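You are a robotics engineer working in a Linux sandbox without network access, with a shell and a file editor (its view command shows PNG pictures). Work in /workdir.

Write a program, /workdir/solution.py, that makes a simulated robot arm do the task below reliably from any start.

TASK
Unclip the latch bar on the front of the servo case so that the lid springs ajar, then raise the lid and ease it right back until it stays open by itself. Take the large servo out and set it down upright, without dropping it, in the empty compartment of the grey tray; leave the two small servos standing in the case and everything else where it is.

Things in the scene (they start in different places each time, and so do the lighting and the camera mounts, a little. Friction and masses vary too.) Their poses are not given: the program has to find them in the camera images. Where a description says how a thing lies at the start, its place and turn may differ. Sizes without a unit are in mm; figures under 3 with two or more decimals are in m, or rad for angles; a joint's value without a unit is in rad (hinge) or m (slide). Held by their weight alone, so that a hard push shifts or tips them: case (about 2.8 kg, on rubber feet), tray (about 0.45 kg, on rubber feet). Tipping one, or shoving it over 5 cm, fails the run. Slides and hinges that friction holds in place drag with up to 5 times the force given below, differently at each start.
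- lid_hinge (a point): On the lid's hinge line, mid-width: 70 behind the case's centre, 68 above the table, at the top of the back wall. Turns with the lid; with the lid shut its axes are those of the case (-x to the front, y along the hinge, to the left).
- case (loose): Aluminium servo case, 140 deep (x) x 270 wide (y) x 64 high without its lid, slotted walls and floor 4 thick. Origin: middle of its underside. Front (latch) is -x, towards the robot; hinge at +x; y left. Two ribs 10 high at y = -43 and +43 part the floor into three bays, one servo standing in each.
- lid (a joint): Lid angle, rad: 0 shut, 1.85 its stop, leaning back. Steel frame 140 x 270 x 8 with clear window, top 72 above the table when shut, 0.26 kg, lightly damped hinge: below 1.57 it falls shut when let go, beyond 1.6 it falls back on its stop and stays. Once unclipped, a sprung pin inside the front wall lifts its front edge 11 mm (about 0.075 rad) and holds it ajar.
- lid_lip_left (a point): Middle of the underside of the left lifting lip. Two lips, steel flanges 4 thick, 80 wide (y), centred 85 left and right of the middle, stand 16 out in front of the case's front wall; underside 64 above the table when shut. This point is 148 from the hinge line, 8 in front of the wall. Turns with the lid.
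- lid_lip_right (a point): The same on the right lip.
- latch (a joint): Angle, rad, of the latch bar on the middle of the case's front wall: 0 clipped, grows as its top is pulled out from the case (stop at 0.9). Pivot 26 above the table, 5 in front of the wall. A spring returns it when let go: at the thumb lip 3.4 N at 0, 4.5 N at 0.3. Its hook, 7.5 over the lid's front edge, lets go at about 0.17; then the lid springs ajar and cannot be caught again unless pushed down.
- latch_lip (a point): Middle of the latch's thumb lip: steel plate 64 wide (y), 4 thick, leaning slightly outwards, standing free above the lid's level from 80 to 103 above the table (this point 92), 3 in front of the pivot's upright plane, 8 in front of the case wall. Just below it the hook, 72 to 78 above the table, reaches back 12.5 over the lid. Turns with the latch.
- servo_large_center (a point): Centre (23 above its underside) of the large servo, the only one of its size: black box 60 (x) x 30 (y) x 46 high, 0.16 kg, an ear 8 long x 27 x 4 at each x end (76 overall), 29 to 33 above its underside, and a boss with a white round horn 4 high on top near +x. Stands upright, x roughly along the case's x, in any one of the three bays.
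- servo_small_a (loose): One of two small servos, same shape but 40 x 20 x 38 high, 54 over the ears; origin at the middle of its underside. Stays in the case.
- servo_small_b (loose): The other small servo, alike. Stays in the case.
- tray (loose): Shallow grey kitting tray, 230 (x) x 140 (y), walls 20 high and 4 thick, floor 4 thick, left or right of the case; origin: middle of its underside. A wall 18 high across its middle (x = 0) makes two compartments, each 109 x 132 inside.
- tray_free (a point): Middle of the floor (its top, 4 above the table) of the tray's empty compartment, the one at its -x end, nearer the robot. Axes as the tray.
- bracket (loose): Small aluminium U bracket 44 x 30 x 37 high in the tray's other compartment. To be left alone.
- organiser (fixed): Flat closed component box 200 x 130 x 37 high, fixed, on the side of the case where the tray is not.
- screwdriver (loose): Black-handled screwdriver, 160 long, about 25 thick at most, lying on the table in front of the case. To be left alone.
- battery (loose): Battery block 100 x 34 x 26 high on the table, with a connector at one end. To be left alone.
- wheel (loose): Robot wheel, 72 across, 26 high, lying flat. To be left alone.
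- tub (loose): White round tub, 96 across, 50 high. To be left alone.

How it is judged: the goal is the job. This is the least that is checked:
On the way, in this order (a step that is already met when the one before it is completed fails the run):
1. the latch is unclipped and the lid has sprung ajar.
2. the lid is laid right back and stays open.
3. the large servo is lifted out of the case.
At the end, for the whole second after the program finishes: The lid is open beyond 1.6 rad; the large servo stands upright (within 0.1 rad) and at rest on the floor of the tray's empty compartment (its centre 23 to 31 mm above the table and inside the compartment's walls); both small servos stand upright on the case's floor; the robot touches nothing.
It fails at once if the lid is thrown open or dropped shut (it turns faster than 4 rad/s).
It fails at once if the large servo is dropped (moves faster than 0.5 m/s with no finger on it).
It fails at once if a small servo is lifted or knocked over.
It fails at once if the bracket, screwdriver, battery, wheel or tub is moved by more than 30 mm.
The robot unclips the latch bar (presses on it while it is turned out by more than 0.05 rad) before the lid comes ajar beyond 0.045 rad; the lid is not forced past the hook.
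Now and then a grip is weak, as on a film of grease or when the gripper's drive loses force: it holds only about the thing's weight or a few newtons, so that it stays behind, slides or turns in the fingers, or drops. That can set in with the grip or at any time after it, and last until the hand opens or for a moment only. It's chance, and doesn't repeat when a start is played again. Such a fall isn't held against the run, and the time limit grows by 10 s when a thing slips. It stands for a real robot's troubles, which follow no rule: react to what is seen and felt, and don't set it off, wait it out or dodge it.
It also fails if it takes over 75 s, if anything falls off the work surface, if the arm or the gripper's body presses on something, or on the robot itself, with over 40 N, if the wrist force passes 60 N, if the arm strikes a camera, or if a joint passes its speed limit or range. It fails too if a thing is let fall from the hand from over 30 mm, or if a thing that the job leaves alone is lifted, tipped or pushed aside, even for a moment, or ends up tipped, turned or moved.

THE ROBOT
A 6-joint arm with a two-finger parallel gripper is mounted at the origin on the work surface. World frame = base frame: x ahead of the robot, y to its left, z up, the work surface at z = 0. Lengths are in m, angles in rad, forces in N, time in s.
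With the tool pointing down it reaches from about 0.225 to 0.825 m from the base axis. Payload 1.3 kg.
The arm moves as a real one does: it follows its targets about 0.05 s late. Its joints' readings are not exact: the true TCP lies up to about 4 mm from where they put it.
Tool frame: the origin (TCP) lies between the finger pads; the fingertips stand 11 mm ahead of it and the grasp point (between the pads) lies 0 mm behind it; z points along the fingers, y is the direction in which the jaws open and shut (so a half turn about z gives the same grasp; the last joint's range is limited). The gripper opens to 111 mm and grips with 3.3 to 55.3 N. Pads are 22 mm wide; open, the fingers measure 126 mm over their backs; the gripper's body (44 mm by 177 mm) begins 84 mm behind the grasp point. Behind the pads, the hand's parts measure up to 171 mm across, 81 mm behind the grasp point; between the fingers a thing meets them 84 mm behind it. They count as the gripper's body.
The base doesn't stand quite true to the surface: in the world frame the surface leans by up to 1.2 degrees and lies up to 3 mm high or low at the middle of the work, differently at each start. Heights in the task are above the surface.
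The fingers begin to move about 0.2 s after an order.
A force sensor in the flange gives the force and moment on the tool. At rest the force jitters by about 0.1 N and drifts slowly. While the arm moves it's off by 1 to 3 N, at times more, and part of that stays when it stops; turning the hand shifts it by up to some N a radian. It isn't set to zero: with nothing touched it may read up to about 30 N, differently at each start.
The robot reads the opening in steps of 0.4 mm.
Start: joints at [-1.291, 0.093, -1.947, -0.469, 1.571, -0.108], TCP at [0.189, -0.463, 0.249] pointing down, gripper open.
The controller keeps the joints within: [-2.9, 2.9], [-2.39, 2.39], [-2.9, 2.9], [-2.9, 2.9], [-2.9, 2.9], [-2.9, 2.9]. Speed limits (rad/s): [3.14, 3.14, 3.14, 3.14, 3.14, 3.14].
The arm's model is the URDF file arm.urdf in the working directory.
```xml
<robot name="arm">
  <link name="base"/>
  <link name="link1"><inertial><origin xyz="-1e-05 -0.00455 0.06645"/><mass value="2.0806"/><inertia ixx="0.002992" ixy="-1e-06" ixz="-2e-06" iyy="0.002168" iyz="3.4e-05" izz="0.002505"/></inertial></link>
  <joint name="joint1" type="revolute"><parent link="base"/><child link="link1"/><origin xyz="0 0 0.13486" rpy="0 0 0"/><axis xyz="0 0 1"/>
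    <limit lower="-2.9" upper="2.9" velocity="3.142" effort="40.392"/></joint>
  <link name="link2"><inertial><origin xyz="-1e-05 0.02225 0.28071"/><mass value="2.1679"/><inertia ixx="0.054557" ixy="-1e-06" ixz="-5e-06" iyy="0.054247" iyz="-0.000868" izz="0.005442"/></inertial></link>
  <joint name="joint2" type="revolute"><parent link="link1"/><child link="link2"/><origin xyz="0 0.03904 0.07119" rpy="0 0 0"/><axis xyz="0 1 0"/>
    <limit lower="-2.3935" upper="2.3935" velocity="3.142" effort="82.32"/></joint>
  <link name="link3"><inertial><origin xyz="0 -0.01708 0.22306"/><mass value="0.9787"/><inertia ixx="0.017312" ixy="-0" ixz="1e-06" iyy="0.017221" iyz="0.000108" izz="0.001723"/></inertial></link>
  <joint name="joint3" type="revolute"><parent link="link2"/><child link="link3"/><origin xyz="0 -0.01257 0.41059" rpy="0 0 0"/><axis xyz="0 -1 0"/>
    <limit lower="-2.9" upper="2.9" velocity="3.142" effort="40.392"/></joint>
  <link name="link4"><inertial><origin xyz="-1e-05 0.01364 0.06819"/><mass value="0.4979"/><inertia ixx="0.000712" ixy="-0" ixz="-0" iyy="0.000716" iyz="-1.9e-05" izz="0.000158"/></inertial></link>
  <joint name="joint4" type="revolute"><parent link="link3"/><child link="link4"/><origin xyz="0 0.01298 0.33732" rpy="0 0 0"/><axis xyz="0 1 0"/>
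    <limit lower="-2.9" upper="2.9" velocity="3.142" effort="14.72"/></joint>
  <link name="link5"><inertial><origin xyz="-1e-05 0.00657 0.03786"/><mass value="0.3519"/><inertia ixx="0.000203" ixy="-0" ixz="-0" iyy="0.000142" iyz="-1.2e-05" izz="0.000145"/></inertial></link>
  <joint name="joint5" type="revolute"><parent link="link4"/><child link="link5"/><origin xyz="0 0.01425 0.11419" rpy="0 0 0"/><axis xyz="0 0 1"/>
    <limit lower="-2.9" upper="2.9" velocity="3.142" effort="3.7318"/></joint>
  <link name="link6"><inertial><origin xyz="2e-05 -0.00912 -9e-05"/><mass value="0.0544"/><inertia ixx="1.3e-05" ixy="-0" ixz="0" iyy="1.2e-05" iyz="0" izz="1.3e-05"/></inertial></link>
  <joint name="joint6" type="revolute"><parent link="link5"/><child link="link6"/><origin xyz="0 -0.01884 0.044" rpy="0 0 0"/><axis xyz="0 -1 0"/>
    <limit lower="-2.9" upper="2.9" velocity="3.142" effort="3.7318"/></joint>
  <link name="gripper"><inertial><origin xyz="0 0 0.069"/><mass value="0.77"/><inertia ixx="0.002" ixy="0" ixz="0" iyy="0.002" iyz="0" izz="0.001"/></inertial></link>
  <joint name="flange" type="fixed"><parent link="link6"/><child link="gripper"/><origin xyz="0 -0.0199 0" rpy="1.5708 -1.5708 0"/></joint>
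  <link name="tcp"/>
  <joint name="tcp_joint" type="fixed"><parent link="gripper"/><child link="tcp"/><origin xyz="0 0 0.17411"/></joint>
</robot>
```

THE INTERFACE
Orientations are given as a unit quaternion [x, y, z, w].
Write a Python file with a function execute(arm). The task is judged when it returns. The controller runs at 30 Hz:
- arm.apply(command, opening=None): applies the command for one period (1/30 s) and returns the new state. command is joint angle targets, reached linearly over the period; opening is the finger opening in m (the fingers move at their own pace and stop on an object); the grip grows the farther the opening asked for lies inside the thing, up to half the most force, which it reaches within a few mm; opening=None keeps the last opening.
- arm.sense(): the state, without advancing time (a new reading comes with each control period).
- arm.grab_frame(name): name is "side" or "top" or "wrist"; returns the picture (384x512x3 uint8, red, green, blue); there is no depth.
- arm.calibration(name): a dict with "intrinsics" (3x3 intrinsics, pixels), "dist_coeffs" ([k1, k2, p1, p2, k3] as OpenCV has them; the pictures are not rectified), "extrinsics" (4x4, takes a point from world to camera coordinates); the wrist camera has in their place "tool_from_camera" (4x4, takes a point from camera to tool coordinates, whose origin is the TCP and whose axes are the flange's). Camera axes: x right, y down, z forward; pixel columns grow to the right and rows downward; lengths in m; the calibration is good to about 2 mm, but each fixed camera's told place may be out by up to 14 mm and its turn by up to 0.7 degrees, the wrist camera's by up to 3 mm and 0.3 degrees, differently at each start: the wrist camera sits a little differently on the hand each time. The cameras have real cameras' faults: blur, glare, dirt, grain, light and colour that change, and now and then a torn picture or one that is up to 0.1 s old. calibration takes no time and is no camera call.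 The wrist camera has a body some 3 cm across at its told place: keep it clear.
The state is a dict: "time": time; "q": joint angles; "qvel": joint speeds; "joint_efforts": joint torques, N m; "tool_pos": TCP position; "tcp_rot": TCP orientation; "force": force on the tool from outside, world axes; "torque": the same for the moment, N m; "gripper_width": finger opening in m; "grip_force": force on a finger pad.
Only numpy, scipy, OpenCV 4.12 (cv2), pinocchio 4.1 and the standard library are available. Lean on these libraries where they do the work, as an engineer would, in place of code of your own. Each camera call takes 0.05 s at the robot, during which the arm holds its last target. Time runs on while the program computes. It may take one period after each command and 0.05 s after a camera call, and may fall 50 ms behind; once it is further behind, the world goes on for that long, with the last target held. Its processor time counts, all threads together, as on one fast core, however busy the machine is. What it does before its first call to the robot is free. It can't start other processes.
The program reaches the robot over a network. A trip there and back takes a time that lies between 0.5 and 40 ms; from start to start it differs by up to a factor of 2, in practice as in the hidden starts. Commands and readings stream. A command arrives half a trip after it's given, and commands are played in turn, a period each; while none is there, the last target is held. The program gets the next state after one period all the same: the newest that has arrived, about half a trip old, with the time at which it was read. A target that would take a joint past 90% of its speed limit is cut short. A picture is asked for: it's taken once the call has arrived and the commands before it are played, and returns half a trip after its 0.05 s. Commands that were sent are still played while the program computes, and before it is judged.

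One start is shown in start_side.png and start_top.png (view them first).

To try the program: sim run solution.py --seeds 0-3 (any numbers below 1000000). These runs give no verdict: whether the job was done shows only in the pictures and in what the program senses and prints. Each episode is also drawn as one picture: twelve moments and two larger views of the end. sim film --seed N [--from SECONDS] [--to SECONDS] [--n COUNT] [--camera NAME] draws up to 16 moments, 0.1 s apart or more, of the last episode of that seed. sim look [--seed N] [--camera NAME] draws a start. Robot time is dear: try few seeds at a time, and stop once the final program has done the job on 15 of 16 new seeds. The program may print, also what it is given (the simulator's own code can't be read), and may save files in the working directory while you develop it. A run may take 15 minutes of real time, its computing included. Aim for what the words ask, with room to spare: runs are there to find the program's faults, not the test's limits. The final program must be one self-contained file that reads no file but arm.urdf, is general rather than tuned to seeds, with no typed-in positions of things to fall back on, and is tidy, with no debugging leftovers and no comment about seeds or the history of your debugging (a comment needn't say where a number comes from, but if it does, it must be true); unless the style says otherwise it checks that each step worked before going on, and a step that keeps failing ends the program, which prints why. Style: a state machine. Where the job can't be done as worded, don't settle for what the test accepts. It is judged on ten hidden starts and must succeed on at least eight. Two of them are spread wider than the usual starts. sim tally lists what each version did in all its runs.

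View /workdir/start_side.png

View /workdir/start_top.png

```bash
cd /workdir; ls -la; cat arm.urdf | head -50; sim --help; sim run --help; sim film --help; sim look --help; nproc; python -V
```

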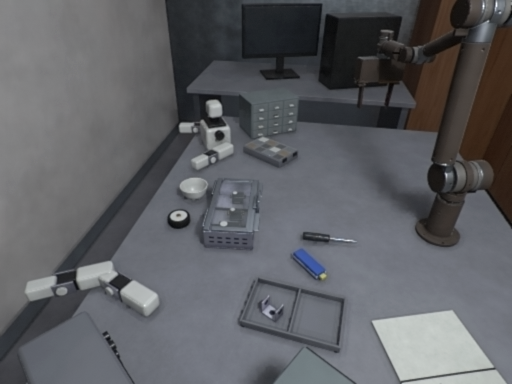

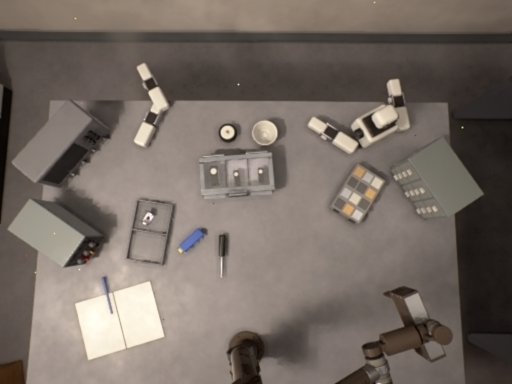

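```text
total 432
drwxr-xr-x  3 agent agent   4096 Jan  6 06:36 .
drwxr-xr-x 23 root  root    4096 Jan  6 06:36 ..
-rw-r--r--  1 agent agent   3042 Jan  1  1970 arm.urdf
drwxr-xr-x  2 agent agent   4096 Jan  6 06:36 pics
-rw-r--r--  1 agent agent 209348 Jan  1  1970 start_side.png
-rw-r--r--  1 agent agent 211472 Jan  1  1970 start_top.png
<robot name="arm">
  <link name="base"/>
  <link name="link1"><inertial><origin xyz="-1e-05 -0.00455 0.06645"/><mass value="2.0806"/><inertia ixx="0.002992" ixy="-1e-06" ixz="-2e-06" iyy="0.002168" iyz="3.4e-05" izz="0.002505"/></inertial></link>
  <joint name="joint1" type="revolute"><parent link="base"/><child link="link1"/><origin xyz="0 0 0.13486" rpy="0 0 0"/><axis xyz="0 0 1"/>
    <limit lower="-2.9" upper="2.9" velocity="3.142" effort="40.392"/></joint>
  <link name="link2"><inertial><origin xyz="-1e-05 0.02225 0.28071"/><mass value="2.1679"/><inertia ixx="0.054557" ixy="-1e-06" ixz="-5e-06" iyy="0.054247" iyz="-0.000868" izz="0.005442"/></inertial></link>
  <joint name="joint2" type="revolute"><parent link="link1"/><child link="link2"/><origin xyz="0 0.03904 0.07119" rpy="0 0 0"/><axis xyz="0 1 0"/>
    <limit lower="-2.3935" upper="2.3935" velocity="3.142" effort="82.32"/></joint>
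  <link name="link3"><inertial><origin xyz="0 -0.01708 0.22306"/><mass value="0.9787"/><inertia ixx="0.017312" ixy="-0" ixz="1e-06" iyy="0.017221" iyz="0.000108" izz="0.001723"/></inertial></link>
  <joint name="joint3" type="revolute"><parent link="link2"/><child link="link3"/><origin xyz="0 -0.01257 0.41059" rpy="0 0 0"/><axis xyz="0 -1 0"/>
    <limit lower="-2.9" upper="2.9" velocity="3.142" effort="40.392"/></joint>
  <link name="link4"><inertial><origin xyz="-1e-05 0.01364 0.06819"/><mass value="0.4979"/><inertia ixx="0.000712" ixy="-0" ixz="-0" iyy="0.000716" iyz="-1.9e-05" izz="0.000158"/></inertial></link>
  <joint name="joint4" type="revolute"><parent link="link3"/><child link="link4"/><origin xyz="0 0.01298 0.33732" rpy="0 0 0"/><axis xyz="0 1 0"/>
    <limit lower="-2.9" upper="2.9" velocity="3.142" effort="14.72"/></joint>
  <link name="link5"><inertial><origin xyz="-1e-05 0.00657 0.03786"/><mass value="0.3519"/><inertia ixx="0.000203" ixy="-0" ixz="-0" iyy="0.000142" iyz="-1.2e-05" izz="0.000145"/></inertial></link>
  <joint name="joint5" type="revolute"><parent link="link4"/><child link="link5"/><origin xyz="0 0.01425 0.11419" rpy="0 0 0"/><axis xyz="0 0 1"/>
    <limit lower="-2.9" upper="2.9" velocity="3.142" effort="3.7318"/></joint>
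  <link name="link6"><inertial><origin xyz="2e-05 -0.00912 -9e-05"/><mass value="0.0544"/><inertia ixx="1.3e-05" ixy="-0" ixz="0" iyy="1.2e-05" iyz="0" izz="1.3e-05"/></inertial></link>
  <joint name="joint6" type="revolute"><parent link="link5"/><child link="link6"/><origin xyz="0 -0.01884 0.044" rpy="0 0 0"/><axis xyz="0 -1 0"/>
    <limit lower="-2.9" upper="2.9" velocity="3.142" effort="3.7318"/></joint>
  <link name="gripper"><inertial><origin xyz="0 0 0.069"/><mass value="0.77"/><inertia ixx="0.002" ixy="0" ixz="0" iyy="0.002" iyz="0" izz="0.001"/></inertial></link>
  <joint name="flange" type="fixed"><parent link="link6"/><child link="gripper"/><origin xyz="0 -0.0199 0" rpy="1.5708 -1.5708 0"/></joint>
  <link name="tcp"/>
  <joint name="tcp_joint" type="fixed"><parent link="gripper"/><child link="tcp"/><origin xyz="0 0 0.17411"/></joint>
</robot>usage: sim [-h] {run,look,film,tally} ...

positional arguments:
  {run,look,film,tally}

options:
  -h, --help            show this help message and exit
usage: sim run [-h] [--seeds SEEDS] [--film] program

positional arguments:
  program

options:
  -h, --help     show this help message and exit
  --seeds SEEDS
  --film
usage: sim film [-h] [--seed SEED] [--from START] [--to STOP] [--n N]
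                [--camera CAMERA]

options:
  -h, --help       show this help message and exit
  --seed SEED
  --from START
  --to STOP
  --n N
  --camera CAMERA
usage: sim look [-h] [--seed SEED] [--camera CAMERA]

options:
  -h, --help       show this help message and exit
  --seed SEED
  --camera CAMERA
4
Python 3.13.15
```

```bash
cd /workdir; for s in 0 1 2 3 4 5; do sim look --seed $s; done; ls pics; sim tally
```

```text
picture: /workdir/pics/look_1.png
picture: /workdir/pics/look_2.png
picture: /workdir/pics/look_3.png
picture: /workdir/pics/look_4.png
picture: /workdir/pics/look_5.png
picture: /workdir/pics/look_6.png
look_1.png
look_2.png
look_3.png
look_4.png
look_5.png
look_6.png
no runs yet
```

```bash
cd /workdir; python -c "
import cv2,numpy as np
I=[cv2.imread(f'pics/look_{i}.png') for i in range(1,7)]
print(I[0].shape)
cv2.imwrite('pics/m.png',np.vstack(I[:3]));cv2.imwrite('pics/m2.png',np.vstack(I[3:]))
"
```

View /workdir/pics/m.png

View /workdir/pics/m2.png

```text
(384, 512, 3)
```

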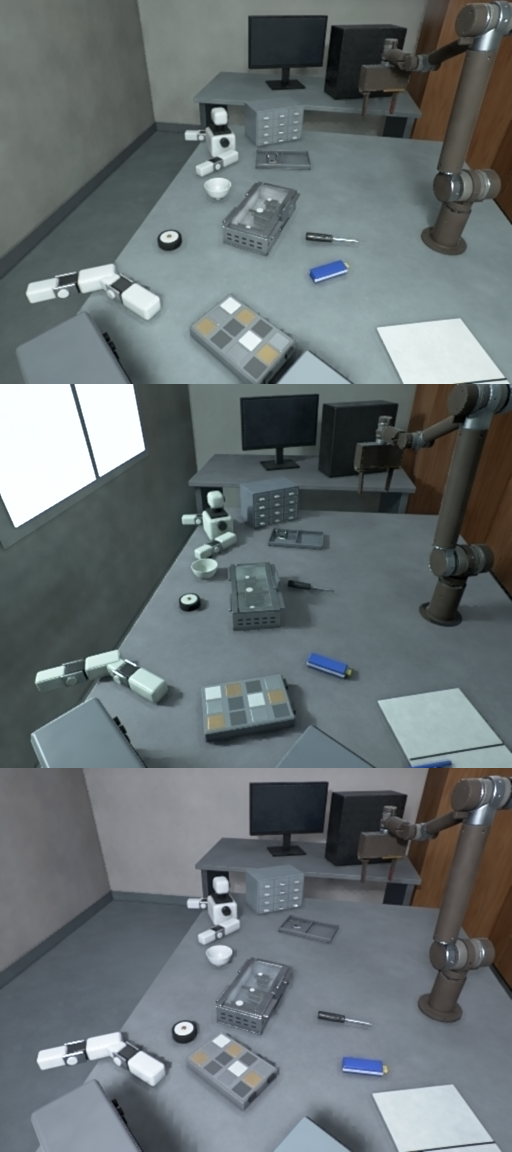

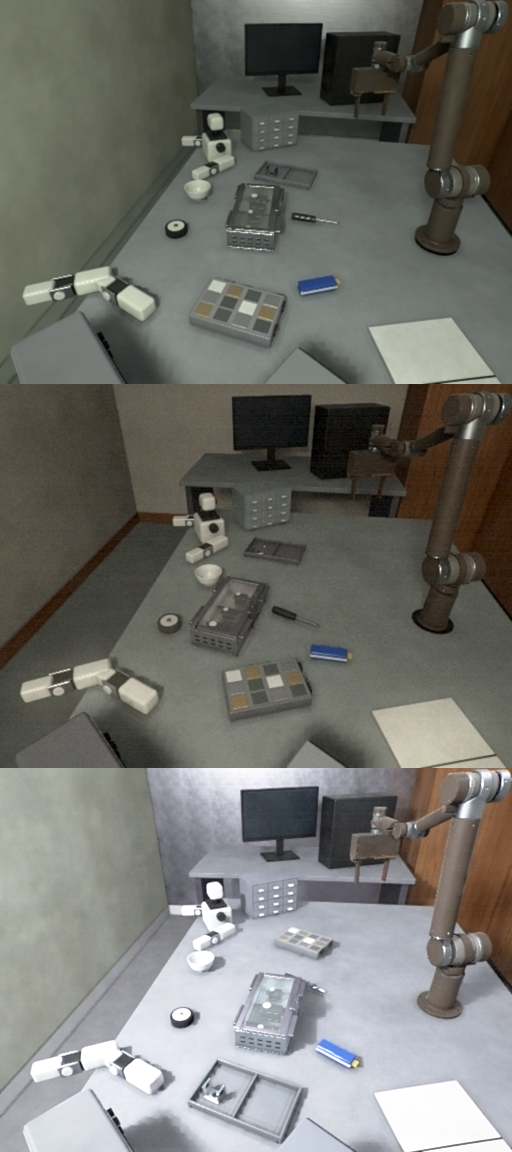

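```bash
cd /workdir; for s in 0 1 2 3 4 5 6 7 8 9 10 11; do sim look --seed $s --camera top; done; sim look --seed 0 --camera wrist; python -c "
import cv2,numpy as np
I=[cv2.imread(f'pics/look_{i}.png') for i in range(7,19)]
cv2.imwrite('pics/m.png',np.vstack([np.hstack(I[i:i+3]) for i in range(0,12,3)]))
"
```

View /workdir/pics/m.png

View /workdir/pics/look_19.png

```text
picture: /workdir/pics/look_7.png
picture: /workdir/pics/look_8.png
picture: /workdir/pics/look_9.png
picture: /workdir/pics/look_10.png
picture: /workdir/pics/look_11.png
picture: /workdir/pics/look_12.png
picture: /workdir/pics/look_13.png
picture: /workdir/pics/look_14.png
picture: /workdir/pics/look_15.png
picture: /workdir/pics/look_16.png
picture: /workdir/pics/look_17.png
picture: /workdir/pics/look_18.png
picture: /workdir/pics/look_19.png
```

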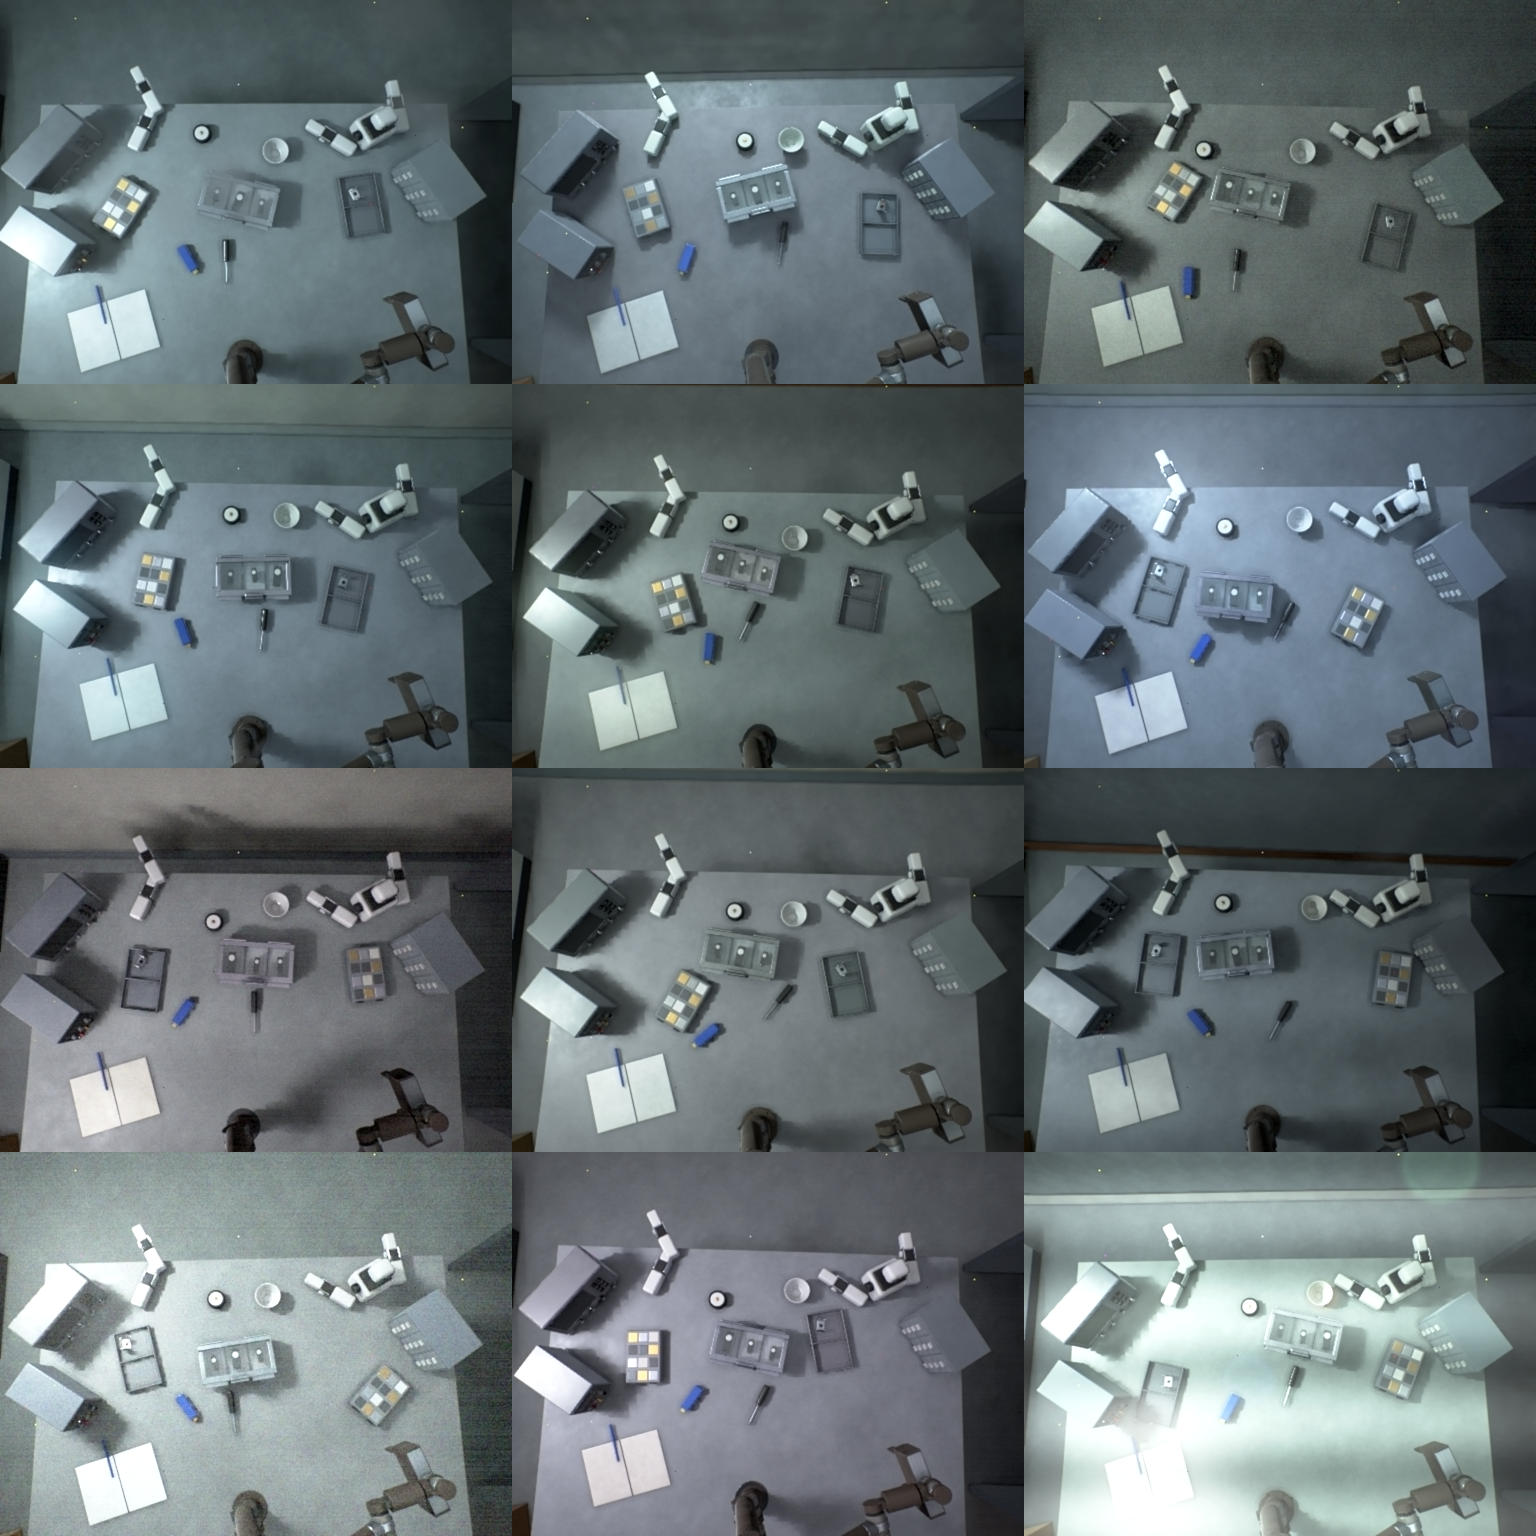

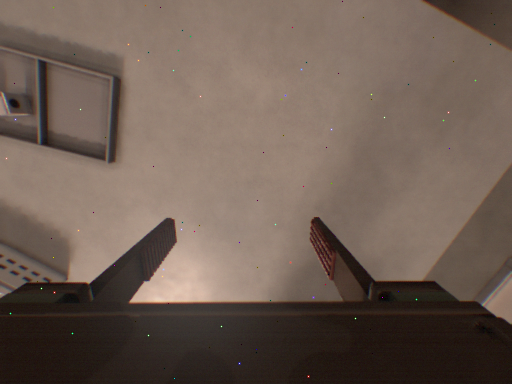

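```bash
cd /workdir; mkdir -p dev data; cat > dev/p0.py <<'E'
import numpy as np, pickle
def execute(arm):
    np.set_printoptions(precision=4,suppress=True)
    for n in ("top","side","wrist"): print(n, arm.calibration(n))
    print(arm.sense())
E
sim run dev/p0.py --seeds 0
python -c "
import pinocchio as pin,numpy as np
np.set_printoptions(precision=4,suppress=True)
m=pin.buildModelFromUrdf('arm.urdf');d=m.createData()
pin.framesForwardKinematics(m,d,np.array([-1.291, 0.093, -1.947, -0.469, 1.571, -0.108]));print(d.oMf[m.getFrameId('tcp')])
for i in range(1,7):print(d.oMi[i].translation)
"
```

```text
seed 0: ran (1.3 s)
  peaks (forces smoothed over 0.04 s; joint_speed as a share of its limit): {'wrist_N': 1.88, 'joint_speed': 0.02}
  printed:
    top {'intrinsics': array([[351.8187,   0.    , 255.5   ],
           [  0.    , 351.8187, 191.5   ],
           [  0.    ,   0.    ,   1.    ]]), 'dist_coeffs': array([-0.05,  0.06,  0.  ,  0.  ,  0.  ]), 'extrinsics': array([[-0.013 , -0.9999, -0.0101, -0.0332],
           [-0.9916,  0.0142, -0.1283,  0.6034],
           [ 0.1285,  0.0083, -0.9917,  1.2528],
           [ 0.    ,  0.    ,  0.    ,  1.    ]])}
    side {'intrinsics': array([[351.8187,   0.    , 255.5   ],
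           [  0.    , 351.8187, 191.5   ],
           [  0.    ,   0.    ,   1.    ]]), 'dist_coeffs': array([-0.05,  0.06,  0.  ,  0.  ,  0.  ]), 'extrinsics': array([[-0.9854, -0.1689,  0.0207,  0.5772],
           [-0.1103,  0.5416, -0.8334,  0.1478],
           [ 0.1295, -0.8235, -0.5523,  1.0771],
           [ 0.    ,  0.    ,  0.    ,  1.    ]])}
    wrist {'intrinsics': array([[214.8107,   0.    , 255.5   ],
           [  0.    , 214.8107, 191.5   ],
           [  0.    ,   0.    ,   1.    ]]), 'dist_coeffs': array([0., 0., 0., 0., 0.]), 'tool_from_camera': array([[-0.0009, -0.9626, -0.271 ,  0.0777],
           [ 1.    , -0.0009, -0.0003,  0.0113],
           [ 0.    , -0.271 ,  0.9626, -0.1548],
           [ 0.    ,  0.    ,  0.    ,  1.    ]])}
    {'time': 0.0, 'q': array([-1.2882,  0.1039, -1.9538, -0.4595,  1.568 , -0.1077]), 'qvel': array([ 0.0047, -0.0395,  0.0504, -0.0628, -0.0153,  0.0002]), 'joint_efforts': array([ -0.0345, -10.5396,   8.0894,  -1.8408,  -0.0038,   0.0071]), 'tool_pos': array([ 0.1885, -0.4586,  0.2395]), 'tcp_rot': array([ 0.8307, -0.5565, -0.0114, -0.0078]), 'force': array([ 2.5972,  4.8213, -8.0649]), 'torque': array([ 0.1468, -0.0141,  0.0396]), 'grip_force': 0.0, 'gripper_width': 0.11107199999999999}
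1 run
  R =
    0.378146    -0.925746  0.000142907
   -0.925746    -0.378146  0.000253388
-0.000180533 -0.000228113           -1
  p =  0.188945 -0.462967  0.249455

[0.     0.     0.1349]
[0.0375 0.0108 0.2061]
[ 0.036  -0.0293  0.6149]
[ 0.1315 -0.3149  0.4623]
[ 0.1768 -0.4207  0.4623]
[ 0.1889 -0.463   0.4435]
```

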